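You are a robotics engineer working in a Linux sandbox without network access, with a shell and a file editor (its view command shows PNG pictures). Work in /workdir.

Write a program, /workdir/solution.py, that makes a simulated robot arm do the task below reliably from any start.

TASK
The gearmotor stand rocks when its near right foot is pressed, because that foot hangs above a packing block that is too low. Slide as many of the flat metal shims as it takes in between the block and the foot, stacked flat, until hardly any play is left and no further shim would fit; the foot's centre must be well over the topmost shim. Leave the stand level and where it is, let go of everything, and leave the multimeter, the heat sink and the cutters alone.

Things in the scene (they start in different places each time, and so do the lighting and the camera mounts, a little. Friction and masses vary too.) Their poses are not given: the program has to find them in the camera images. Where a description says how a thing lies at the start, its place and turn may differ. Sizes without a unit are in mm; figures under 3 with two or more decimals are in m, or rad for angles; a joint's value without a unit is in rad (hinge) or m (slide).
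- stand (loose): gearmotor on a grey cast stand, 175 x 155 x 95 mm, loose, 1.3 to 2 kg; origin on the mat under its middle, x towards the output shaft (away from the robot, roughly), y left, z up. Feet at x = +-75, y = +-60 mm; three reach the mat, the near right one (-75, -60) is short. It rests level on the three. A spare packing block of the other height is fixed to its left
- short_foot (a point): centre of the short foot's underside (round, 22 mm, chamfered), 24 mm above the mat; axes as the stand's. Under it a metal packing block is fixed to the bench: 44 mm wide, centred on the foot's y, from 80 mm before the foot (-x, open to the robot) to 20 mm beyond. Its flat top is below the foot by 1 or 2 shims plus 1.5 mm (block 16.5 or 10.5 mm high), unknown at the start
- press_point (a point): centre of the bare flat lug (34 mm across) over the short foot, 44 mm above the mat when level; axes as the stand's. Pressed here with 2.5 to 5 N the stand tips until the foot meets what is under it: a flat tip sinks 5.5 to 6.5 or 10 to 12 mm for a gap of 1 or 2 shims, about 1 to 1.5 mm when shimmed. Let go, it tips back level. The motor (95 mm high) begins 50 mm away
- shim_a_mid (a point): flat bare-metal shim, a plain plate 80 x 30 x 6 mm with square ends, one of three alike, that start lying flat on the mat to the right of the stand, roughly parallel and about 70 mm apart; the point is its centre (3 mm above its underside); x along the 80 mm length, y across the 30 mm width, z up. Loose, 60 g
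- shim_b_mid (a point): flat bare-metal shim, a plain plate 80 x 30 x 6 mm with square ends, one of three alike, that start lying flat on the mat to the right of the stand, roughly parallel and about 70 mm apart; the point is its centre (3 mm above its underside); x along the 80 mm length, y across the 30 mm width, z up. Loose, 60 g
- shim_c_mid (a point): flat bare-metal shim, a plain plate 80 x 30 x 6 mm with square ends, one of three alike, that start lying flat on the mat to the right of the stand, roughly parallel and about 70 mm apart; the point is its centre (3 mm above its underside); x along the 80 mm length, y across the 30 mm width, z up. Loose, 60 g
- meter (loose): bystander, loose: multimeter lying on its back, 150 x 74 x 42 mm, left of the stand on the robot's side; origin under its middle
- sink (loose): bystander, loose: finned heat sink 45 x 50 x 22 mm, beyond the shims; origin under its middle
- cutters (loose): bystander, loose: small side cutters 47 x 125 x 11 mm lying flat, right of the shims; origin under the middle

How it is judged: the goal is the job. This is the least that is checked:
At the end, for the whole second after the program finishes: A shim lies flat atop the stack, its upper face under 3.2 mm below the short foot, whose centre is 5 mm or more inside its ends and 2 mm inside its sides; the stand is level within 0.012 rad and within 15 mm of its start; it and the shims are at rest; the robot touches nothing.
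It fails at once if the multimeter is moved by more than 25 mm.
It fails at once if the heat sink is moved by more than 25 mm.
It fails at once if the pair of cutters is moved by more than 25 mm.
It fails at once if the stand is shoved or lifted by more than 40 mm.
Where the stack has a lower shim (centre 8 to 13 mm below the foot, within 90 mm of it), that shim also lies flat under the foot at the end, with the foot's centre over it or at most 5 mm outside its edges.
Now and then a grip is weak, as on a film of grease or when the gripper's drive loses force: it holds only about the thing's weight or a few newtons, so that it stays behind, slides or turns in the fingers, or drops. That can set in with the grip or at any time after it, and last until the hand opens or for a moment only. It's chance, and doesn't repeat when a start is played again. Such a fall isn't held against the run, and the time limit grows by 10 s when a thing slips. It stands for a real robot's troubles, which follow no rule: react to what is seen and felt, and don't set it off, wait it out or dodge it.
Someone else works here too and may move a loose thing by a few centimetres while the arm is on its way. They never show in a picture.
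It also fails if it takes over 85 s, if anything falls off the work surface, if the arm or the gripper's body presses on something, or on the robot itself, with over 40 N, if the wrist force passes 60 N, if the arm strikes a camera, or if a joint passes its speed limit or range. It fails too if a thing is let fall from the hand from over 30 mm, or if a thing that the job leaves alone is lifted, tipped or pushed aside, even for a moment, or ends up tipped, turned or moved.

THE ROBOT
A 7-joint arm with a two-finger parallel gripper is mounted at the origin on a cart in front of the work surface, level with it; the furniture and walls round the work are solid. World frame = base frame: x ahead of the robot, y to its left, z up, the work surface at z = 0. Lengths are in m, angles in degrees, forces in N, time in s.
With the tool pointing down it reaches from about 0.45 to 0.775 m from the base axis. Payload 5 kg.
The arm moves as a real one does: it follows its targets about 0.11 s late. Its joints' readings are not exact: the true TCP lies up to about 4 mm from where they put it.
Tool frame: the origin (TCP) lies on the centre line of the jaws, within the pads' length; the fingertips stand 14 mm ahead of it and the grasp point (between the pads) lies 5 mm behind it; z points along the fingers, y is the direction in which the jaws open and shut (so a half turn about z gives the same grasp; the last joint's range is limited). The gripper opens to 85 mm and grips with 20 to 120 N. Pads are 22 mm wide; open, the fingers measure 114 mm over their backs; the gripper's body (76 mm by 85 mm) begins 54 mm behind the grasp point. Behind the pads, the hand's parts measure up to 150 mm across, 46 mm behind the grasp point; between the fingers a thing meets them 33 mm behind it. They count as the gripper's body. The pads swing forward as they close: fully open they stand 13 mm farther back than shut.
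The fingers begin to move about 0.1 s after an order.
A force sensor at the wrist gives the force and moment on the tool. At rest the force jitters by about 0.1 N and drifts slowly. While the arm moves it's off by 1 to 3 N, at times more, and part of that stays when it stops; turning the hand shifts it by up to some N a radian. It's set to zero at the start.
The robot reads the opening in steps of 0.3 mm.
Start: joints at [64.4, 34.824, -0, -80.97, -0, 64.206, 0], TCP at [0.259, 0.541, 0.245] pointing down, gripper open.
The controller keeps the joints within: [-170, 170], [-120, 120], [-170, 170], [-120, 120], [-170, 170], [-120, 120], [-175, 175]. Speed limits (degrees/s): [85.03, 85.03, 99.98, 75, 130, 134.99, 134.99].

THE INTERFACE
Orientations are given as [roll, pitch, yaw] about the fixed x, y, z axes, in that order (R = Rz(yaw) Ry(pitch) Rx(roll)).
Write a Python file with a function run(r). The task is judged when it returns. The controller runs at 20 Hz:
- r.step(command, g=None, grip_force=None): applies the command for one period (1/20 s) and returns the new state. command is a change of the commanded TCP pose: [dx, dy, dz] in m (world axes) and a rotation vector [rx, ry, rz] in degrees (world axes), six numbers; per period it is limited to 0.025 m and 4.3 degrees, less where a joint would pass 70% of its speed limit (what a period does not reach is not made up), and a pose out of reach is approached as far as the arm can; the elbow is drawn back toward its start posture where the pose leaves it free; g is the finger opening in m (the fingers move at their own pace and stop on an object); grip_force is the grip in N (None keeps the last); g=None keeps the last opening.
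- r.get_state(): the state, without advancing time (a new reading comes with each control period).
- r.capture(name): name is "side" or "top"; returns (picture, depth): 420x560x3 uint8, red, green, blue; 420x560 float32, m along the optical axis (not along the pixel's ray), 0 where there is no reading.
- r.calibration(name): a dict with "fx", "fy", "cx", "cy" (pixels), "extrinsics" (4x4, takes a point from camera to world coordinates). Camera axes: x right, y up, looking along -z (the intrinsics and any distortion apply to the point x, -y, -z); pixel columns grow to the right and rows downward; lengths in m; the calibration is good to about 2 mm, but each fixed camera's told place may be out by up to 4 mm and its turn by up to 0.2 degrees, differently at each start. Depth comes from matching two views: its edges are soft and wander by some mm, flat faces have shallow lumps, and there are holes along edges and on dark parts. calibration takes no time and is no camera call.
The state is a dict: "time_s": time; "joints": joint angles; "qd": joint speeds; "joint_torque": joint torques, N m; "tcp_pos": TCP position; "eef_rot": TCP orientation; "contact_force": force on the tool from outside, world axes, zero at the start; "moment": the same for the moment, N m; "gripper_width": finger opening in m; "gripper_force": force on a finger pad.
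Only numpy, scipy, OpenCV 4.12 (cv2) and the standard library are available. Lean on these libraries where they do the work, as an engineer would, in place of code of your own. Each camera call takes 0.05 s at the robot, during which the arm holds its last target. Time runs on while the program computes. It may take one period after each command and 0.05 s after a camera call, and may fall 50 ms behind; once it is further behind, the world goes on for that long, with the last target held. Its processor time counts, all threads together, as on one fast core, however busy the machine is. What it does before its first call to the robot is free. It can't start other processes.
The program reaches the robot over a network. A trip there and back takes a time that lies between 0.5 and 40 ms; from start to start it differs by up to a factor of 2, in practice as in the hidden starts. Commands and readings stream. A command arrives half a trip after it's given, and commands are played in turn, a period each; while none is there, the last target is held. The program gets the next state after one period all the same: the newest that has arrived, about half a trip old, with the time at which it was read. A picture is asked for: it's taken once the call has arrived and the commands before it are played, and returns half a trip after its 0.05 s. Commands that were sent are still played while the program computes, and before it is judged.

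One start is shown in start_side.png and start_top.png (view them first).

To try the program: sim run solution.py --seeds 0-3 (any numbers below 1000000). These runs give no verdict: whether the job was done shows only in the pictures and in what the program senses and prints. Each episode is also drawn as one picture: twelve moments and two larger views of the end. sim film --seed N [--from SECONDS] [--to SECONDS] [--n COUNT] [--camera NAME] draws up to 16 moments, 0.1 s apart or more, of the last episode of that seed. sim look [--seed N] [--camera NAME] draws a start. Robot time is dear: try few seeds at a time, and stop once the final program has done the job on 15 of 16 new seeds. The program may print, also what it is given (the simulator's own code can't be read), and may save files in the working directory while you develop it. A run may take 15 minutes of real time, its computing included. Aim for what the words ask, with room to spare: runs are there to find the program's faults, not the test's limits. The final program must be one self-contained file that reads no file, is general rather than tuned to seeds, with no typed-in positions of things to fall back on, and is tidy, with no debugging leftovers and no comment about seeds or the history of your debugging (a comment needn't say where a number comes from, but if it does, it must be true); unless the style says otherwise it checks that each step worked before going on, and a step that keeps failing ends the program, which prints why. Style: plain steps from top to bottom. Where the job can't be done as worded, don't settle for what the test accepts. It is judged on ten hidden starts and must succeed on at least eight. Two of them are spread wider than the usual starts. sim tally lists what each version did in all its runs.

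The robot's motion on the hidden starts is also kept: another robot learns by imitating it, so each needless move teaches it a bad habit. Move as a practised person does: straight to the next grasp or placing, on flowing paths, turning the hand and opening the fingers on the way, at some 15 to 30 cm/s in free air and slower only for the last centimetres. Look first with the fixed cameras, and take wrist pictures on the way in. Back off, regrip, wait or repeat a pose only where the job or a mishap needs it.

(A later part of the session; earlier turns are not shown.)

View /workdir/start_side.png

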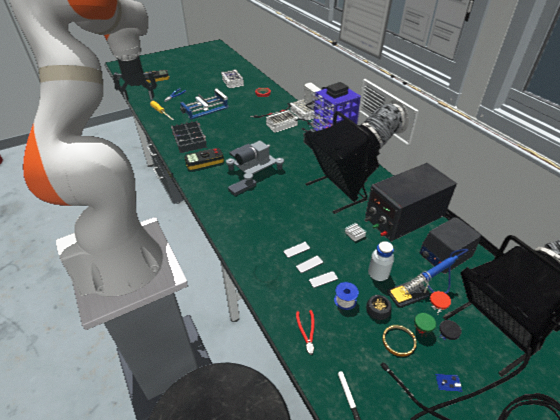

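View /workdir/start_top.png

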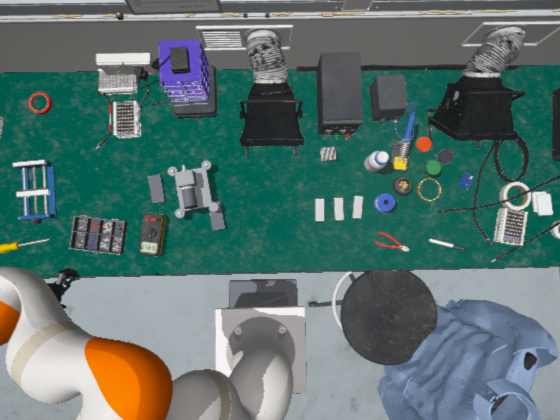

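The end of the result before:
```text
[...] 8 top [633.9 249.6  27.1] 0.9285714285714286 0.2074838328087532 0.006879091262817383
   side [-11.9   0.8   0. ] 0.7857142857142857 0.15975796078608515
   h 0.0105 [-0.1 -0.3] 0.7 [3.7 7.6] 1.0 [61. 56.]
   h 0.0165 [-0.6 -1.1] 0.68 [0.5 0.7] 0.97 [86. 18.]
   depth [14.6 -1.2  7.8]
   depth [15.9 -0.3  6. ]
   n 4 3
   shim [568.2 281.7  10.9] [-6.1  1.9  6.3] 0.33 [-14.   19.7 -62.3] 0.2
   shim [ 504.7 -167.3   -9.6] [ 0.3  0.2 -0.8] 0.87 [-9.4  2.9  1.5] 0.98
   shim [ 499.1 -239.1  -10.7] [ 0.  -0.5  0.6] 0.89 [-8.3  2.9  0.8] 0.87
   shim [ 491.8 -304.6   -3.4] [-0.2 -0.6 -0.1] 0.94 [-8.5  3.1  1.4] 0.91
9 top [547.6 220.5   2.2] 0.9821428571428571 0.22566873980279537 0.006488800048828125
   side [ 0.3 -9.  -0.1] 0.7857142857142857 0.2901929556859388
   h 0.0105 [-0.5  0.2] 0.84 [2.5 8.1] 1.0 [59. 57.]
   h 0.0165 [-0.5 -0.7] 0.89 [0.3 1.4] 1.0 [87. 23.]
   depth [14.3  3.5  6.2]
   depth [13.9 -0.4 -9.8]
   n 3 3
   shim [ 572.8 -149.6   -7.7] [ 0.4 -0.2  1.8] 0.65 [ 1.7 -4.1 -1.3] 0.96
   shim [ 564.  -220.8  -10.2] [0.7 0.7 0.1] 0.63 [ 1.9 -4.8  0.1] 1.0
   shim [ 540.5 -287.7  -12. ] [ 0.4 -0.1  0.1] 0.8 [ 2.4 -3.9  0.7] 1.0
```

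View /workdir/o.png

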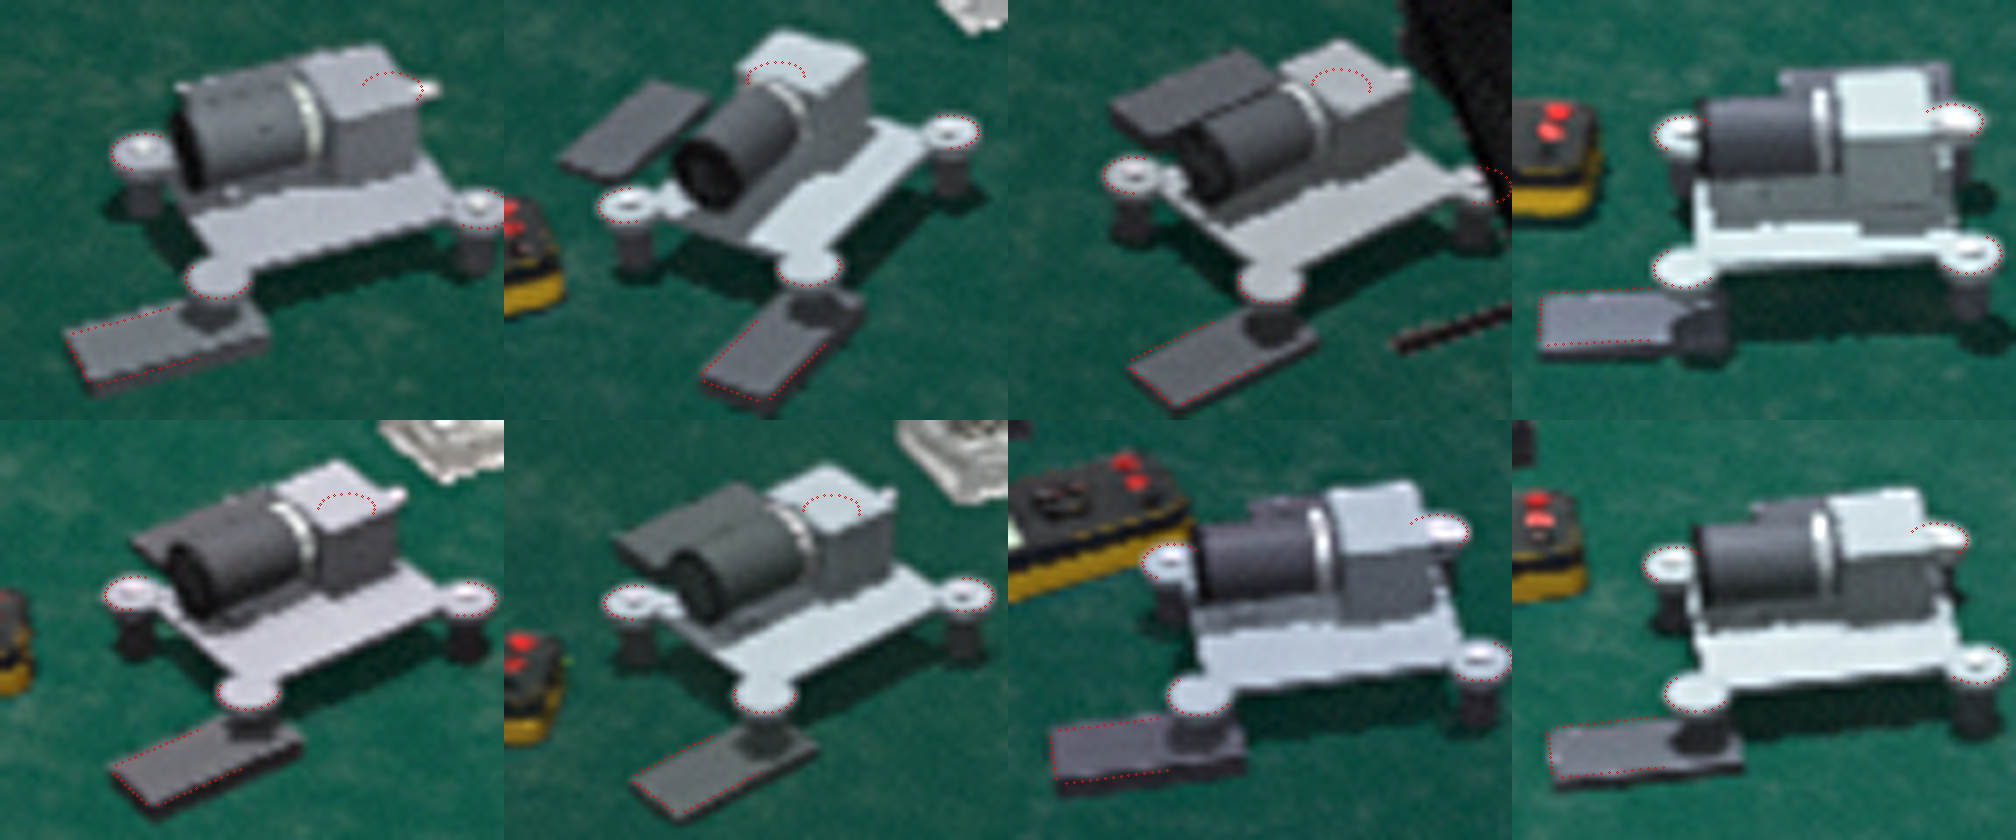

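```bash
cd /workdir; cat > exp.py <<'E'
import numpy as np,pickle
from scipy.spatial.transform import Rotation as Ro
def run(r):
    s=r.get_state();log=[];pics={}
    cur=np.r_[s['tcp_pos'],s['eef_rot'][2]];tag=['']
    def to(p,g=None,f=None):
        nonlocal cur,s
        d=p-cur;s=r.step([*d[:3],0,0,d[3]],g,f);cur=p.copy();log.append((tag[0],cur,s))
    def mv(p,T,g=None):
        a=cur.copy();p=np.array(p,float);n=int(T*20)
        for i in range(1,n+1):
            u=i/n;to(a+(p-a)*(10*u**3-15*u**4+6*u**5),g)
    def touch(v):
        f0=s['contact_force'][2]
        for i in range(80):
            to(cur-[0,0,v/20,0])
            if s['contact_force'][2]-f0>4:break
        for i in range(6):to(cur)
    def pic(n): pics[n]=(r.capture('side'),r.capture('top'),s)
    pic('start')
    tag[0]='go';mv([.5,.1,.2,0],2,.052);mv([.505,-.118,.085,-13.5],1.2);pic('hover')
    mv([.511,-.118,.018,-13.5],.7)
    tag[0]='touch52';touch(.012)
    z=s['tcp_pos'][2]
    tag[0]='close';c=cur.copy();c[2]=z+.005
    for i in range(20):to(c,0,30)
    pic('closed')
    tag[0]='lift';mv(cur+[0,0,.06,0],.6)
    a=np.radians(-5.2);R=np.array([[np.cos(a),-np.sin(a)],[np.sin(a),np.cos(a)]]);o=np.array([.606,.173])
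    P=lambda x:o+R@[-.075+x,-.06]
    tag[0]='carry';mv([*P(-.073),cur[2],-5.2],1.5);pic('over')
    mv([*P(-.073),z+.005+.021,-5.2],.6)
    tag[0]='land';touch(.012);pic('landed')
    c=cur.copy();c[2]=s['tcp_pos'][2]+.0008
    tag[0]='slide';mv(c,.2);mv([*P(-.035),c[2],-5.2],1);pic('slid')
    tag[0]='open'
    for i in range(10):to(cur,.045)
    mv(cur+[-.02,0,.07,0],.7);pic('after')
    tag[0]='x';mv([.47,-.0,.06,0],1,.030);mv([.47,0,.02,0],.6);tag[0]='touch30';touch(.012)
    tag[0]='x';mv(cur+[0,0,.008,0],.6,.052);tag[0]='touch52b';touch(.02)
    tag[0]='near';mv(cur+[0,0,.02,0],.6);mv([.39,0,cur[2],0],2)
    for i in range(6):to(cur)
    pickle.dump((log,pics,r.calibration('side'),r.calibration('top')),open('data/exp.pkl','wb'))
E
sim run exp.py --seeds 1; cat > sh.py <<'E'
import pickle,numpy as np,cv2
np.set_printoptions(precision=2,suppress=True,linewidth=200)
log,pics,cs,ct=pickle.load(open('data/exp.pkl','rb'))
for i,(t,c,s) in enumerate(log):
    if t in('go','x','near','carry') and i%4: continue
    print(t,'%.2f'%s['time_s'],'%.1f'%(c[2]*1e3),(s['tcp_pos']-c[:3])*1e3,s['contact_force'],s['moment'][:2],'%.1f %.1f q4 %.1f'%(s['gripper_width']*1e3,s['gripper_force'],s['joints'][3]))
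ims=[cv2.resize(p[0][0][110:280,190:350,::-1],None,fx=3,fy=3,interpolation=cv2.INTER_CUBIC) for p in pics.values()]
ims[0]=cv2.resize(pics['after'][1][0][110:280,160:320,::-1],None,fx=3,fy=3,interpolation=cv2.INTER_CUBIC)
ims+=[cv2.resize(pics['hover'][1][0][110:280,230:390,::-1],None,fx=3,fy=3,interpolation=cv2.INTER_CUBIC)]
cv2.imwrite('o.png',np.vstack([np.hstack(ims[:4]),np.hstack(ims[4:8])]))
E
python3 sh.py
```

View /workdir/o.png

```text
seed 1: stopped at 14.88 s: the force at the wrist passed 60 N (14.88 s)
  peaks (forces smoothed over 0.04 s; joint_speed as a share of its limit): {'wrist_N': 60.99, 'joint_speed': 0.47}
seed 1 drawn, picture: /workdir/pics/film_11_1.png
1 run
Traceback (most recent call last):
  File "/workdir/sh.py", line 3, in <module>
    log,pics,cs,ct=pickle.load(open('data/exp.pkl','rb'))
                               ~~~~^^^^^^^^^^^^^^^^^^^^^
FileNotFoundError: [Errno 2] No such file or directory: 'data/exp.pkl'
```

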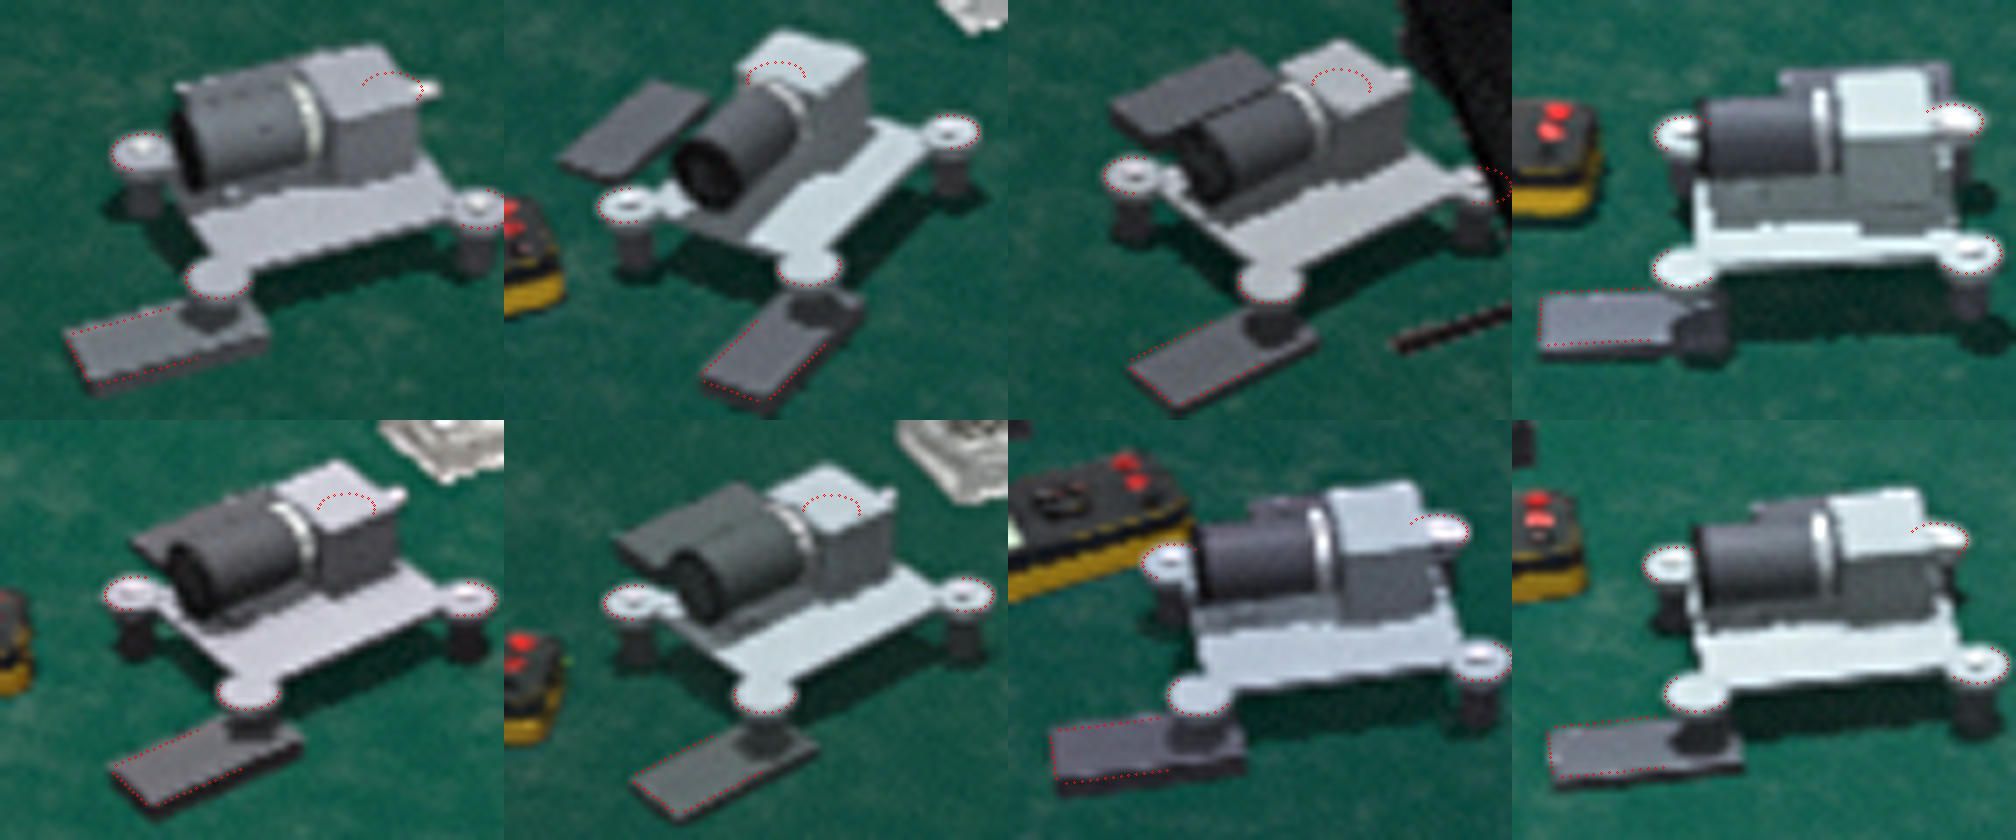

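```bash
cd /workdir; python3 - <<'E'
s=open('exp.py').read()
s=s.replace("        for i in range(6):to(cur)\n    def pic","        zz[0]=s['tcp_pos'][2];c=cur.copy();c[2]=zz[0]+.001\n        for i in range(5):to(c)\n        pickle.dump((log,pics,r.calibration('side'),r.calibration('top')),open('data/exp.pkl','wb'))\n    def pic").replace("tag=['']","tag=[''];zz=[0]").replace("z=s['tcp_pos'][2]\n","z=zz[0]\n").replace("c[2]=s['tcp_pos'][2]+.0008","c[2]=zz[0]+.0008").replace("touch(.012)","touch(.008)").replace("touch(.02)","touch(.012)")
open('exp.py','w').write(s)
E
sim run exp.py --seeds 1; python3 sh.py
```

View /workdir/o.png

```text
seed 1: ran (21.78 s)
  peaks (forces smoothed over 0.04 s; joint_speed as a share of its limit): {'wrist_N': 40.3, 'joint_speed': 0.47}
seed 1 drawn, picture: /workdir/pics/film_12_1.png
1 run
go 0.17 245.3 [-0.01  0.07  0.05] [ 0.03 -0.02 -0.1 ] [ 0. -0.] 85.5 0.0 q4 -81.0
go 0.38 244.6 [-2.96  5.43  0.56] [-0.76  0.57 -0.2 ] [0.04 0.02] 68.6 0.0 q4 -81.2
go 0.57 241.7 [-9.81 18.05  1.83] [-0.12  2.16  1.23] [0.06 0.04] 51.9 0.0 q4 -83.3
go 0.78 236.3 [-17.3   32.12   3.28] [-0.75  1.73 -1.56] [0.06 0.03] 51.9 0.0 q4 -88.2
go 0.97 228.9 [-22.79  42.79   4.39] [ 0.29  0.29 -0.46] [0.05 0.02] 51.9 0.0 q4 -94.5
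go 1.18 220.5 [-24.94  47.19   4.86] [-2.65 -0.61 -1.97] [0.02 0.01] 51.9 0.0 q4 -100.2
go 1.38 212.5 [-23.39  44.27   4.55] [0.14 0.52 0.67] [-0.02 -0.01] 51.9 0.0 q4 -103.3
go 1.57 206.0 [-18.3  34.6   3.6] [-1.32  0.17 -1.37] [-0.05 -0.02] 51.9 0.0 q4 -103.5
go 1.77 201.8 [-11.12  20.82   2.18] [-1.9  -0.88 -0.24] [-0.06 -0.03] 51.9 0.0 q4 -102.2
go 1.98 200.2 [-4.03  7.37  0.75] [-1.25 -0.78  0.11] [-0.06 -0.02] 51.9 0.0 q4 -100.9
go 2.17 199.9 [-0.24  0.57  0.12] [-1.33 -0.09 -0.19] [-0.01 -0.01] 51.9 0.0 q4 -100.4
go 2.38 192.6 [-0.14 10.64  5.6 ] [-1.82  1.42  0.99] [0.06 0.01] 51.9 0.0 q4 -100.6
go 2.58 168.4 [-0.41 29.09 15.26] [-1.68  2.58  0.43] [0.08 0.02] 51.9 0.0 q4 -101.8
go 2.77 133.6 [-0.4  38.4  20.17] [-2.39  0.58  1.68] [0.03 0.01] 51.9 0.0 q4 -103.3
go 2.98 102.5 [-0.35 31.76 16.77] [-3.38 -0.71 -0.83] [-0.05  0.01] 51.9 0.0 q4 -103.4
go 3.17 86.8 [-0.31 13.86  7.35] [-1.88 -1.9  -0.96] [-0.09  0.01] 51.9 0.0 q4 -102.2
go 3.51 84.8 [-0.05 -0.02  0.26] [-2.31  0.17 -0.03] [-0.01  0.02] 51.9 0.0 q4 -101.6
go 3.71 68.5 [-0.9  -0.01 12.02] [-2.32  0.15  1.15] [-0.    0.02] 51.9 0.0 q4 -101.5
go 3.91 34.5 [-1.51 -0.1  19.39] [-3.31  0.18 -0.23] [-0.    0.01] 51.9 0.0 q4 -101.0
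go 4.11 18.2 [-0.73  0.05  6.66] [-1.76  0.27 -1.46] [-0.    0.01] 51.9 0.0 q4 -100.2
touch52 4.21 17.6 [-0.25  0.06  1.66] [-1.92 -0.08 -1.02] [0.   0.01] 51.9 0.0 q4 -100.0
touch52 4.26 17.2 [-0.15  0.11  1.11] [-2.07 -0.16 -0.28] [-0.01  0.  ] 51.9 0.0 q4 -100.0
touch52 4.31 16.8 [-0.07  0.06  0.95] [-1.92  0.03 -0.15] [-0.    0.01] 51.9 0.0 q4 -100.0
touch52 4.36 16.4 [-0.01 -0.04  0.94] [-2.    0.15  0.23] [-0.01  0.01] 51.9 0.0 q4 -100.0
touch52 4.41 16.0 [ 0.02 -0.02  0.92] [-2.33  0.15  0.29] [-0.    0.01] 51.9 0.0 q4 -99.9
touch52 4.46 15.6 [0.04 0.02 0.95] [-2.28  0.09  0.12] [-0.    0.01] 51.9 0.0 q4 -99.9
touch52 4.51 15.2 [0.   0.01 0.93] [-2.18  0.19  0.08] [0.   0.01] 51.9 0.0 q4 -99.9
touch52 4.56 14.8 [0.05 0.01 0.95] [-2.1   0.1   0.06] [-0.01  0.02] 51.9 0.0 q4 -99.9
touch52 4.61 14.4 [-0.02  0.02  0.93] [-2.06  0.09  0.03] [-0.01  0.02] 51.9 0.0 q4 -99.9
touch52 4.66 14.0 [0.01 0.04 0.93] [-2.01 -0.04 -0.07] [-0.    0.01] 51.9 0.0 q4 -99.9
touch52 4.71 13.6 [ 0.   -0.01  0.93] [-2.05 -0.24 -0.04] [-0.    0.02] 51.9 0.0 q4 -99.9
touch52 4.76 13.2 [ 0.03 -0.    0.94] [-2.04 -0.02  0.  ] [-0.    0.01] 51.9 0.0 q4 -99.9
touch52 4.81 12.8 [0.05 0.03 0.95] [-2.2   0.17  0.09] [-0.01  0.01] 51.9 0.0 q4 -99.9
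touch52 4.86 12.4 [0.05 0.01 0.94] [-2.1   0.28  0.08] [-0.01  0.01] 51.9 0.0 q4 -99.9
touch52 4.91 12.0 [0.03 0.01 0.93] [-2.2   0.1  -0.04] [-0.01  0.01] 51.9 0.0 q4 -99.9
touch52 4.96 11.6 [0.01 0.   0.92] [-2.42 -0.1   0.03] [-0.01  0.01] 51.9 0.0 q4 -99.9
touch52 5.01 11.2 [0.04 0.02 0.95] [-3.8   0.    9.63] [-0.31  0.4 ] 51.9 4.9 q4 -99.8
touch52 5.06 13.1 [ 0.07  0.   -1.17] [-8.28  1.63 28.65] [-0.13  1.44] 51.9 14.3 q4 -99.8
touch52 5.11 13.1 [ 0.02 -0.04 -0.93] [-4.2   1.1   6.11] [0.06 0.52] 51.9 3.2 q4 -99.8
touch52 5.16 13.1 [ 0.03  0.05 -0.48] [-2.22 -0.05  0.27] [-0.    0.01] 51.9 0.0 q4 -99.8
touch52 5.21 13.1 [ 0.05  0.01 -0.16] [-2.07  0.14  0.22] [-0.  0.] 51.9 0.0 q4 -99.9
touch52 5.26 13.1 [ 0.06  0.05 -0.01] [-2.17  0.28  0.06] [-0.01  0.  ] 51.9 0.0 q4 -99.9
close 5.31 17.1 [ 0.06  0.01 -3.97] [-2.    0.16 -0.12] [-0.01 -0.  ] 51.9 0.0 q4 -99.9
close 5.36 17.1 [-0.1   0.04 -3.13] [-2.45 -0.14 -1.29] [0.   0.03] 51.9 0.0 q4 -99.9
close 5.41 17.1 [-0.04  0.02 -1.36] [-2.29 -0.11  0.38] [-0.    0.01] 48.5 0.0 q4 -99.9
close 5.46 17.1 [ 0.09  0.   -0.41] [-2.08  0.02  0.35] [-0.    0.01] 41.3 0.0 q4 -99.9
close 5.51 17.1 [ 0.04  0.   -0.11] [-2.2  -0.42  0.33] [-0.12  0.04] 33.9 0.3 q4 -99.9
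close 5.56 17.1 [0.07 0.03 0.1 ] [-4.11  0.25 10.5 ] [0.05 0.44] 28.7 28.7 q4 -99.9
close 5.61 17.1 [0.09 0.02 0.14] [-3.39  0.1   5.94] [-0.01  0.27] 28.7 29.1 q4 -99.9
close 5.66 17.1 [ 0.1  -0.03  0.12] [-3.22  0.05  5.78] [-0.02  0.23] 28.7 29.1 q4 -99.9
close 5.71 17.1 [ 0.12 -0.02  0.14] [-2.89 -0.03  5.39] [-0.04  0.17] 28.7 29.1 q4 -99.9
close 5.76 17.1 [ 0.09 -0.01  0.14] [-2.91  0.02  5.32] [-0.03  0.17] 28.7 29.1 q4 -99.9
close 5.81 17.1 [ 0.09 -0.01  0.13] [-2.93 -0.02  5.34] [-0.04  0.17] 28.7 29.1 q4 -99.9
close 5.86 17.1 [ 0.09 -0.01  0.14] [-2.83 -0.03  5.29] [-0.04  0.16] 28.7 29.1 q4 -99.9
close 5.91 17.1 [ 0.08 -0.01  0.13] [-2.86 -0.    5.2 ] [-0.04  0.16] 28.7 29.1 q4 -99.9
close 5.96 17.1 [ 0.06 -0.02  0.13] [-2.82 -0.02  5.29] [-0.05  0.16] 28.7 29.1 q4 -99.9
close 6.01 17.1 [0.09 0.   0.14] [-2.83 -0.    5.12] [-0.05  0.16] 28.7 29.1 q4 -99.9
close 6.06 17.1 [ 0.07 -0.03  0.11] [-2.86 -0.09  5.06] [-0.04  0.16] 28.7 29.1 q4 -99.9
close 6.11 17.1 [ 0.13 -0.05  0.14] [-2.9  -0.02  5.21] [-0.04  0.16] 28.7 29.1 q4 -99.9
close 6.16 17.1 [ 0.08 -0.04  0.14] [-2.73 -0.08  5.09] [-0.04  0.16] 28.7 29.1 q4 -99.9
close 6.21 17.1 [ 0.12 -0.06  0.16] [-2.8  -0.05  5.14] [-0.05  0.15] 28.7 29.1 q4 -99.9
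close 6.26 17.1 [ 0.09 -0.04  0.13] [-2.89  0.01  4.98] [-0.05  0.16] 28.7 29.1 q4 -99.9
lift 6.44 17.5 [ 0.07 -0.05 -0.17] [-2.83 -0.21  4.98] [-0.09  0.16] 28.7 29.1 q4 -99.9
lift 6.49 19.3 [ 0.04  0.   -1.96] [-2.11 -0.38  0.49] [-0.1   0.01] 28.7 29.4 q4 -99.9
lift 6.54 23.4 [ 0.    0.01 -5.56] [-2.21  0.28 -1.58] [-0.    0.01] 28.7 29.6 q4 -100.0
lift 6.59 29.7 [ -0.09   0.02 -10.21] [-2.29  0.12 -2.23] [0.   0.02] 28.7 29.6 q4 -100.0
lift 6.64 37.9 [ -0.19   0.07 -14.8 ] [-2.37 -0.22 -2.3 ] [-0.    0.02] 28.7 29.6 q4 -100.1
lift 6.69 47.1 [ -0.19   0.08 -18.35] [-2.86 -0.68 -1.4 ] [0.   0.02] 28.7 29.6 q4 -100.2
lift 6.74 56.3 [ -0.12   0.11 -20.12] [-2.18 -0.78 -1.02] [-0.    0.02] 28.7 29.6 q4 -100.3
lift 6.79 64.6 [ -0.05   0.07 -19.78] [-2.85  0.13 -1.87] [-0.    0.02] 28.7 29.6 q4 -100.4
lift 6.84 70.9 [  0.02  -0.   -17.38] [-2.3   0.82 -1.45] [0.   0.03] 28.7 29.6 q4 -100.4
lift 6.89 75.0 [  0.16   0.01 -13.29] [-1.94 -0.45  0.02] [-0.01  0.02] 28.7 29.6 q4 -100.5
lift 6.94 76.8 [ 0.22 -0.02 -8.53] [-2.62  0.53  1.18] [-0.01  0.02] 28.7 29.6 q4 -100.5
lift 6.99 77.1 [ 0.22 -0.08 -4.2 ] [-2.14  0.17  0.92] [-0.    0.01] 28.7 29.6 q4 -100.5
carry 7.04 77.1 [ 0.24 -0.13 -1.62] [-1.87  0.26  0.49] [-0.01  0.01] 28.7 29.6 q4 -100.5
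carry 7.24 77.1 [ 1.57 -6.59  0.  ] [-2.04 -1.06 -0.98] [-0.05  0.01] 28.7 29.6 q4 -100.7
carry 7.44 77.1 [  4.76 -20.1    0.01] [-1.84 -0.75  0.19] [-0.07  0.  ] 28.7 29.6 q4 -102.1
carry 7.64 77.1 [  7.55 -31.22   0.01] [-2.93 -0.97 -0.4 ] [-0.05  0.  ] 28.7 29.6 q4 -104.9
carry 7.84 77.1 [  8.41 -34.34   0.  ] [-3.01  1.09  0.41] [-0.01  0.02] 28.7 29.6 q4 -107.8
carry 8.04 77.1 [  6.98 -28.22   0.02] [-3.08  1.27 -1.5 ] [0.04 0.02] 28.7 29.6 q4 -109.6
carry 8.24 77.1 [  3.86 -15.54   0.07] [-2.63  1.57 -1.14] [0.06 0.04] 28.7 29.6 q4 -110.0
carry 8.44 77.1 [ 0.8  -3.2   0.01] [-2.34  0.96 -0.89] [0.05 0.03] 28.7 29.6 q4 -110.0
carry 8.78 73.1 [ 0.04 -0.05  3.63] [-1.97 -0.16 -0.06] [-0.    0.02] 28.7 29.6 q4 -110.0
carry 8.97 51.7 [ 0.13  0.04 13.05] [-2.38 -0.51 -0.07] [-0.    0.01] 28.7 29.6 q4 -110.0
carry 9.18 38.3 [-0.07  0.02  5.59] [-1.66  0.14 -1.55] [0.   0.02] 28.7 29.6 q4 -109.8
land 9.28 37.7 [-0.09 -0.03  1.51] [-2.04  0.18 -1.36] [-0.01  0.02] 28.7 29.6 q4 -109.8
land 9.32 37.3 [-0.11 -0.    1.04] [-2.1   0.09 -0.71] [0.   0.01] 28.7 29.6 q4 -109.8
land 9.38 36.9 [-0.02 -0.01  0.97] [-2.13 -0.25 -0.61] [-0.01  0.02] 28.7 29.6 q4 -109.8
land 9.43 36.5 [-0.05 -0.02  0.91] [-2.05  0.2  -0.63] [-0.    0.02] 28.7 29.6 q4 -109.8
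land 9.47 36.1 [-0.04  0.02  0.92] [-2.03 -0.   -0.59] [0.   0.01] 28.7 29.6 q4 -109.8
land 9.53 35.7 [-0.    0.02  0.93] [-2.08 -0.07 -0.61] [-0.01  0.01] 28.7 29.6 q4 -109.8
land 9.57 35.3 [-0.02  0.03  0.93] [-1.91  0.21 -0.3 ] [-0.    0.02] 28.7 29.6 q4 -109.7
land 9.62 34.9 [0.04 0.03 0.93] [-1.98 -0.12 -0.31] [0.01 0.01] 28.7 29.6 q4 -109.7
land 9.68 34.5 [-0.02  0.    0.9 ] [-1.78  0.05 -0.56] [-0.    0.01] 28.7 29.6 q4 -109.7
land 9.72 34.1 [-0.03  0.01  0.91] [-1.78 -0.15 -0.5 ] [-0.    0.01] 28.7 29.6 q4 -109.7
land 9.78 33.7 [ 0.03 -0.05  0.94] [-2.02 -0.03 -0.38] [-0.    0.01] 28.7 29.6 q4 -109.7
land 9.82 33.3 [0.01 0.02 0.93] [-1.91  0.04 -0.35] [-0.01  0.02] 28.7 29.6 q4 -109.7
land 9.88 32.9 [-0.01  0.06  0.92] [-1.93 -0.02 -0.35] [-0.01  0.01] 28.7 29.6 q4 -109.7
land 9.93 32.5 [0.   0.   0.94] [-4.21 -0.47 11.78] [-0.11  0.47] 28.7 30.8 q4 -109.7
land 9.97 34.5 [ 0.02  0.05 -1.2 ] [-7.66 -1.48 28.89] [-0.32  1.23] 28.7 32.6 q4 -109.7
land 10.03 34.5 [-0.01 -0.03 -0.98] [-4.32 -0.84  6.84] [-0.17  0.52] 28.7 30.4 q4 -109.7
land 10.07 34.5 [ 0.03  0.02 -0.48] [-1.89 -0.07 -0.31] [-0.01  0.02] 28.7 29.6 q4 -109.7
land 10.12 34.5 [ 0.08  0.01 -0.16] [-1.9  -0.01 -0.14] [-0.    0.02] 28.7 29.6 q4 -109.7
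land 10.18 34.5 [-0.    0.01 -0.07] [-1.98  0.03 -0.35] [-0.01  0.02] 28.7 29.6 q4 -109.7
slide 10.36 34.5 [ 0.03 -0.    0.04] [-1.94 -0.02 -0.52] [0.   0.01] 28.7 29.6 q4 -109.7
slide 10.41 34.4 [-0.02  0.    0.09] [-1.93  0.02 -0.45] [-0.    0.02] 28.7 29.6 q4 -109.7
slide 10.46 34.3 [0.03 0.02 0.16] [-1.94  0.01 -0.55] [-0.01  0.01] 28.7 29.6 q4 -109.7
slide 10.51 34.3 [0.02 0.   0.11] [-1.77 -0.1  -0.56] [-0.    0.01] 28.7 29.6 q4 -109.7
slide 10.56 34.3 [-0.04  0.04  0.07] [-1.91 -0.07 -0.73] [-0.01  0.01] 28.7 29.6 q4 -109.7
slide 10.61 34.3 [-0.28  0.04  0.04] [-1.91  0.   -0.66] [0.   0.01] 28.7 29.6 q4 -109.7
slide 10.66 34.3 [-0.91  0.09  0.03] [-2.16  0.01 -0.54] [-0.01  0.03] 28.7 29.6 q4 -109.7
slide 10.71 34.3 [-1.87  0.22 -0.  ] [-2.16 -0.1  -0.4 ] [-0.    0.03] 28.7 29.6 q4 -109.7
slide 10.76 34.3 [-2.97  0.3  -0.01] [-2.52  0.16 -0.73] [-0.01  0.04] 28.7 29.6 q4 -109.6
slide 10.81 34.3 [-4.09  0.4   0.01] [-2.65  0.23 -0.7 ] [0.01 0.04] 28.7 29.6 q4 -109.4
slide 10.86 34.3 [-5.27  0.54  0.  ] [-2.58  0.28 -0.37] [0.   0.04] 28.7 29.6 q4 -109.1
slide 10.91 34.3 [-6.28  0.56 -0.02] [-2.1   0.24 -0.25] [-0.    0.04] 28.7 29.6 q4 -108.8
slide 10.96 34.3 [-7.11  0.67 -0.  ] [-2.33  0.22  0.31] [-0.    0.04] 28.7 29.6 q4 -108.4
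slide 11.01 34.3 [-7.65  0.75  0.  ] [-2.53 -0.15 -0.71] [-0.01  0.03] 28.7 29.6 q4 -107.9
slide 11.06 34.3 [-7.91  0.79  0.01] [-2.98 -0.01 -0.16] [-0.    0.03] 28.7 29.6 q4 -107.4
slide 11.11 34.3 [-7.84  0.73  0.01] [-2.3  -0.08 -0.26] [-0.    0.02] 28.7 29.6 q4 -106.8
slide 11.16 34.3 [-7.49  0.72  0.04] [-1.86 -0.23 -1.04] [-0.    0.01] 28.7 29.6 q4 -106.2
slide 11.21 34.3 [-6.89  0.64 -0.01] [-1.89 -0.05 -0.19] [-0.01  0.01] 28.7 29.6 q4 -105.7
slide 11.26 34.3 [-5.98  0.57  0.01] [-1.47  0.15 -0.33] [-0.01  0.  ] 28.7 29.6 q4 -105.2
slide 11.31 34.3 [-4.95  0.49 -0.  ] [-1.85  0.54 -0.4 ] [-0.01  0.  ] 28.7 29.6 q4 -104.7
slide 11.36 34.3 [-3.79  0.35 -0.02] [-1.33  0.2  -0.54] [-0.01  0.  ] 28.7 29.6 q4 -104.3
slide 11.41 34.3 [-2.6   0.23 -0.03] [-1.26  0.   -1.15] [-0.01 -0.01] 28.7 29.6 q4 -104.0
slide 11.46 34.3 [-1.56  0.13 -0.02] [-1.45 -0.18 -0.7 ] [-0.01 -0.01] 28.7 29.6 q4 -103.8
slide 11.51 34.3 [-0.69  0.05  0.01] [-1.48 -0.3  -0.79] [ 0. -0.] 28.7 29.6 q4 -103.6
open 11.69 34.3 [ 0.01 -0.04 -0.01] [-1.96 -0.08 -0.68] [-0.    0.01] 28.7 29.6 q4 -103.5
open 11.74 34.3 [-0.   -0.04 -0.  ] [-1.83 -0.08 -0.56] [-0.    0.02] 28.7 29.6 q4 -103.5
open 11.79 34.3 [0.   0.01 0.03] [-1.89 -0.04  0.02] [-0.  0.] 32.1 0.0 q4 -103.5
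open 11.84 34.3 [0.03 0.04 0.02] [-1.96 -0.17  0.06] [-0.    0.01] 39.3 0.0 q4 -103.5
open 11.89 34.3 [0.05 0.04 0.04] [-1.85 -0.05  0.06] [-0.01  0.01] 44.8 0.0 q4 -103.5
open 11.94 34.3 [0.03 0.02 0.03] [-1.94 -0.12  0.02] [-0.01  0.01] 45.1 0.0 q4 -103.5
open 11.99 34.3 [0.03 0.02 0.02] [-1.79 -0.25  0.06] [-0.    0.01] 45.1 0.0 q4 -103.5
open 12.04 34.3 [-0.   -0.01  0.01] [-1.77 -0.14 -0.04] [-0.01  0.01] 45.1 0.0 q4 -103.5
open 12.09 34.3 [ 0.01 -0.03  0.  ] [-1.87 -0.11  0.08] [-0.01  0.01] 45.1 0.0 q4 -103.5
open 12.14 34.3 [ 0.02 -0.01  0.03] [-2.01 -0.07 -0.05] [-0.    0.01] 45.1 0.0 q4 -103.5
open 12.19 34.5 [ 0.08  0.03 -0.2 ] [-1.92 -0.06  0.06] [0.   0.01] 45.1 0.0 q4 -103.5
open 12.24 35.9 [ 0.47  0.03 -1.56] [-1.85 -0.06  0.  ] [-0.    0.01] 45.1 0.0 q4 -103.5
open 12.29 39.1 [ 1.25  0.01 -4.38] [-1.54 -0.08 -0.56] [-0.   -0.01] 45.1 0.0 q4 -103.5
open 12.34 44.4 [ 2.28  0.01 -8.29] [-1.18 -0.35 -1.36] [-0.   -0.01] 45.1 0.0 q4 -103.6
open 12.39 51.5 [  3.4   -0.02 -12.51] [-1.03 -0.37 -1.35] [-0.01 -0.02] 45.1 0.0 q4 -103.8
open 12.44 60.0 [  4.5   -0.05 -16.26] [-1.22 -0.35 -1.33] [-0.   -0.01] 45.1 0.0 q4 -104.1
open 12.49 69.3 [  5.26  -0.06 -19.05] [-2.27 -0.06 -0.45] [-0.   -0.01] 45.1 0.0 q4 -104.5
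open 12.54 78.5 [  5.76  -0.07 -20.38] [-2.16  0.04 -0.  ] [-0.01 -0.  ] 45.1 0.0 q4 -104.9
open 12.59 87.0 [  5.75  -0.01 -20.13] [-1.24  0.78 -0.19] [0.   0.01] 45.1 0.0 q4 -105.4
open 12.64 94.2 [  5.34   0.04 -18.28] [-1.77 -0.1   0.73] [-0.    0.02] 45.1 0.0 q4 -105.8
open 12.69 99.4 [  4.49   0.04 -15.13] [-2.68 -0.05  1.56] [-0.01  0.03] 45.1 0.0 q4 -106.2
open 12.74 102.7 [  3.39   0.05 -11.12] [-2.93 -0.79  2.01] [-0.01  0.03] 45.1 0.0 q4 -106.5
open 12.79 104.1 [ 2.18  0.08 -6.88] [-2.69 -0.46  1.78] [-0.01  0.03] 45.1 0.0 q4 -106.7
open 12.84 104.3 [ 1.22  0.08 -3.33] [-2.    0.16  1.54] [-0.    0.03] 45.1 0.0 q4 -106.9
x 13.17 101.7 [0.12 6.01 2.18] [-1.95  1.2   0.63] [0.04 0.02] 34.2 0.0 q4 -107.1
x 13.37 90.2 [ 0.3  20.54  7.36] [-1.85  1.76  0.8 ] [0.06 0.  ] 30.1 0.0 q4 -107.9
x 13.57 74.1 [ 0.43 25.64  9.2 ] [-1.9  -0.31  0.95] [0.   0.01] 30.1 0.0 q4 -109.2
x 13.77 62.6 [ 0.31 15.97  5.82] [-1.13 -1.36 -0.22] [-0.06  0.01] 30.1 0.0 q4 -109.9
x 13.97 60.0 [-0.02  2.25  0.86] [-1.95 -0.87 -0.38] [-0.06  0.01] 30.1 0.0 q4 -110.1
x 14.17 51.6 [0.08 0.02 6.85] [-1.52 -0.1   1.78] [-0.    0.01] 30.1 0.0 q4 -110.1
x 14.37 28.4 [ 0.14  0.01 13.18] [-2.03 -0.25  0.76] [-0.    0.01] 30.1 0.0 q4 -109.9
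x 14.57 20.0 [-0.08  0.01  2.89] [-2.18  0.22 -1.36] [-0.01  0.01] 30.1 0.0 q4 -109.6
touch30 14.62 19.6 [-0.12  0.01  1.52] [-1.76  0.17 -0.87] [-0.    0.01] 30.1 0.0 q4 -109.6
touch30 14.67 19.2 [-0.09  0.01  1.09] [-1.64 -0.06 -0.08] [-0.    0.02] 30.1 0.0 q4 -109.6
touch30 14.72 18.8 [-0.06  0.04  0.96] [-1.84 -0.11  0.07] [-0.01  0.  ] 30.1 0.0 q4 -109.6
touch30 14.77 18.4 [-0.01 -0.05  0.94] [-1.62  0.02 -0.03] [-0.01  0.01] 30.1 0.0 q4 -109.6
touch30 14.82 18.0 [ 0.03 -0.02  0.93] [-1.79 -0.2  -0.07] [-0.    0.01] 30.1 0.0 q4 -109.5
touch30 14.87 17.6 [-0.01 -0.04  0.92] [-1.86 -0.16  0.19] [0.   0.01] 30.1 0.0 q4 -109.5
touch30 14.92 17.2 [0.   0.   0.93] [-1.81  0.05  0.02] [-0.    0.01] 30.1 0.0 q4 -109.5
touch30 14.97 16.8 [0.03 0.04 0.94] [-1.9  -0.12  0.19] [-0.01  0.01] 30.1 0.0 q4 -109.5
touch30 15.02 16.4 [0.02 0.06 0.95] [-1.85 -0.4   0.1 ] [-0.01  0.01] 30.1 0.0 q4 -109.5
touch30 15.07 16.0 [ 0.   -0.01  0.92] [-1.8  -0.07  0.21] [-0.01  0.01] 30.1 0.0 q4 -109.5
touch30 15.12 15.6 [0.03 0.02 0.94] [-1.99 -0.15  0.07] [-0.01  0.01] 30.1 0.0 q4 -109.5
touch30 15.17 15.2 [0.07 0.03 0.94] [-1.94 -0.23  0.06] [-0.    0.01] 30.1 0.0 q4 -109.5
touch30 15.22 14.8 [ 0.04 -0.01  0.94] [-2.01 -0.12 -0.12] [-0.    0.01] 30.1 0.0 q4 -109.5
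touch30 15.27 14.4 [-0.    0.05  0.93] [-1.92  0.1   0.07] [0.   0.01] 30.1 0.0 q4 -109.5
touch30 15.32 14.0 [ 0.01 -0.    0.91] [-1.79  0.07 -0.21] [0.   0.01] 30.1 0.0 q4 -109.5
touch30 15.37 13.6 [0.01 0.04 1.07] [-7.03 -0.32 29.01] [-0.17  1.16] 30.1 14.5 q4 -109.4
touch30 15.42 15.7 [ 0.1  -0.03 -1.1 ] [-11.    -0.35  47.65] [-0.2   2.05] 30.1 23.9 q4 -109.4
touch30 15.47 15.7 [ 0.04  0.01 -0.87] [-6.1  -0.28 13.66] [-0.17  0.92] 30.1 6.9 q4 -109.4
touch30 15.52 15.7 [ 0.06 -0.02 -0.43] [-1.68  0.02  0.13] [-0.01  0.01] 30.1 0.0 q4 -109.5
touch30 15.57 15.7 [ 0.08  0.   -0.13] [-1.85 -0.15 -0.08] [-0.01  0.01] 30.1 0.0 q4 -109.5
touch30 15.62 15.7 [ 0.01  0.03 -0.04] [-1.81 -0.17 -0.01] [-0.    0.02] 30.1 0.0 q4 -109.5
x 15.77 16.5 [ 0.02  0.01 -0.72] [-1.76 -0.05 -0.28] [-0.01  0.01] 33.6 0.0 q4 -109.5
x 15.97 20.9 [ 0.01 -0.02 -2.64] [-1.94 -0.25  0.06] [-0.    0.01] 51.9 0.0 q4 -109.5
x 16.17 23.6 [ 0.02 -0.   -1.13] [-1.91  0.14  0.28] [-0.    0.01] 51.9 0.0 q4 -109.6
touch52b 16.27 23.1 [0.04 0.   0.41] [-1.89  0.05  0.13] [-0.01  0.02] 51.9 0.0 q4 -109.6
touch52b 16.32 22.5 [0.08 0.02 1.03] [-1.7   0.02  0.36] [-0.    0.01] 51.9 0.0 q4 -109.6
touch52b 16.37 21.9 [ 0.07 -0.01  1.26] [-1.93 -0.15  0.03] [-0.    0.01] 51.9 0.0 q4 -109.6
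touch52b 16.42 21.3 [ 0.02 -0.05  1.34] [-1.9  -0.09 -0.08] [-0.    0.02] 51.9 0.0 q4 -109.6
touch52b 16.47 20.7 [ 0.04 -0.    1.38] [-1.87 -0.11 -0.2 ] [-0.01  0.01] 51.9 0.0 q4 -109.6
touch52b 16.52 20.1 [ 0.07 -0.01  1.42] [-2.08 -0.2  -0.08] [-0.    0.01] 51.9 0.0 q4 -109.6
touch52b 16.57 19.5 [0.06 0.04 1.43] [-2.04 -0.11 -0.1 ] [-0.01  0.01] 51.9 0.0 q4 -109.6
touch52b 16.62 18.9 [0.03 0.02 1.41] [-1.65 -0.08  0.11] [-0.    0.01] 51.9 0.0 q4 -109.6
touch52b 16.67 18.3 [0.02 0.04 1.38] [-1.84 -0.26  0.11] [-0.01  0.01] 51.9 0.0 q4 -109.6
touch52b 16.72 17.7 [ 0.05 -0.02  1.4 ] [-1.92  0.04  0.11] [-0.01  0.01] 51.9 0.0 q4 -109.5
touch52b 16.77 17.1 [0.03 0.03 1.39] [-1.87 -0.18  0.08] [-0.    0.01] 51.9 0.0 q4 -109.5
touch52b 16.82 16.5 [0.03 0.02 1.39] [-1.97  0.   -0.04] [-0.01  0.01] 51.9 0.0 q4 -109.5
touch52b 16.87 15.9 [0.03 0.   1.39] [-1.76 -0.13 -0.07] [-0.    0.01] 51.9 0.0 q4 -109.5
touch52b 16.92 15.3 [0.03 0.01 1.4 ] [-1.59 -0.17  0.18] [-0.    0.01] 51.9 0.0 q4 -109.5
touch52b 16.97 14.7 [-0.   -0.03  1.37] [-1.9  -0.33  0.43] [-0.    0.01] 51.9 0.0 q4 -109.5
touch52b 17.02 14.1 [0.02 0.03 1.38] [-1.77 -0.1   0.06] [-0.01  0.01] 51.9 0.0 q4 -109.5
touch52b 17.07 13.5 [0.02 0.06 1.4 ] [-2.07 -0.12 -0.11] [-0.    0.01] 51.9 0.0 q4 -109.5
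touch52b 17.12 12.9 [0.   0.03 1.36] [-1.78 -0.11 -0.03] [-0.01  0.01] 51.9 0.0 q4 -109.4
touch52b 17.17 12.3 [0.   0.02 1.38] [-1.76 -0.01 -0.  ] [-0.    0.01] 51.9 0.0 q4 -109.4
touch52b 17.22 11.7 [ 0.   -0.02  1.38] [-1.83  0.   -0.17] [0.   0.01] 51.9 0.0 q4 -109.4
touch52b 17.27 11.1 [ 0.03 -0.01  1.4 ] [-1.84 -0.27 -0.16] [0.   0.01] 51.9 0.0 q4 -109.4
touch52b 17.32 10.5 [0.04 0.   1.42] [-3.14 -0.99 12.26] [-0.57  0.28] 51.9 6.6 q4 -109.4
touch52b 17.37 12.9 [ 0.04 -0.01 -1.33] [-11.19  -0.18  50.45] [-0.45  2.07] 51.9 25.4 q4 -109.4
touch52b 17.42 12.9 [ 0.05 -0.03 -1.03] [-5.97 -0.02 14.25] [-0.35  0.84] 51.9 7.4 q4 -109.4
touch52b 17.47 12.9 [ 0.06  0.04 -0.51] [-1.51 -0.04  0.06] [0. 0.] 51.9 0.0 q4 -109.4
touch52b 17.52 12.9 [ 0.09  0.02 -0.14] [-1.62 -0.07  0.13] [-0.01  0.01] 51.9 0.0 q4 -109.4
touch52b 17.57 12.9 [ 0.03  0.01 -0.04] [-1.81 -0.09  0.11] [-0.    0.01] 51.9 0.0 q4 -109.4
near 17.77 17.1 [-0.04 -0.03 -3.41] [-2.03 -0.09 -0.43] [-0.  0.] 51.9 0.0 q4 -109.4
near 17.97 28.7 [-0.    0.01 -6.55] [-1.47  0.1  -0.14] [-0.    0.01] 51.9 0.0 q4 -109.6
near 18.17 32.9 [ 0.06 -0.   -1.39] [-1.92 -0.16  0.63] [-0.01  0.01] 51.9 0.0 q4 -109.8
near 18.37 32.9 [0.64 0.02 0.01] [-1.53 -0.27  0.08] [-0.01  0.  ] 51.9 0.0 q4 -109.8
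near 18.57 32.9 [2.63 0.   0.01] [-1.85 -0.3   0.23] [-0.  0.] 51.9 0.0 q4 -110.1
near 18.77 32.9 [5.23 0.04 0.02] [-1.63  0.1   0.21] [-0.01  0.  ] 51.9 0.0 q4 -111.1
near 18.97 32.9 [7.34 0.01 0.01] [-1.71  0.01 -0.09] [-0.01  0.  ] 51.9 0.0 q4 -112.8
near 19.17 32.9 [ 8.43  0.05 -0.01] [-2.15 -0.87  0.16] [-0.01  0.  ] 51.9 0.0 q4 -115.1
near 19.37 32.9 [8.28 0.01 0.02] [-1.68 -0.65 -0.02] [-0.01  0.01] 51.9 0.0 q4 -117.5
near 19.57 32.9 [ 7.22 -0.   -0.05] [-2.93 -0.25 -0.15] [-0.01  0.08] 51.9 0.0 q4 -119.6
near 19.77 32.9 [12.19  0.06 -0.78] [-1.74 -0.35 -0.07] [-0.01  0.  ] 51.9 0.0 q4 -119.9
near 19.97 32.9 [14.88  0.03 -1.33] [-1.72 -0.02  0.02] [-0.01  0.  ] 51.9 0.0 q4 -119.9
near 20.17 32.9 [15.02  0.06 -1.53] [-1.83 -0.07 -0.06] [-0.  0.] 51.9 0.0 q4 -120.0
near 20.37 32.9 [14.81 -0.01 -1.53] [-1.75 -0.24 -0.02] [-0. -0.] 51.9 0.0 q4 -120.0
```

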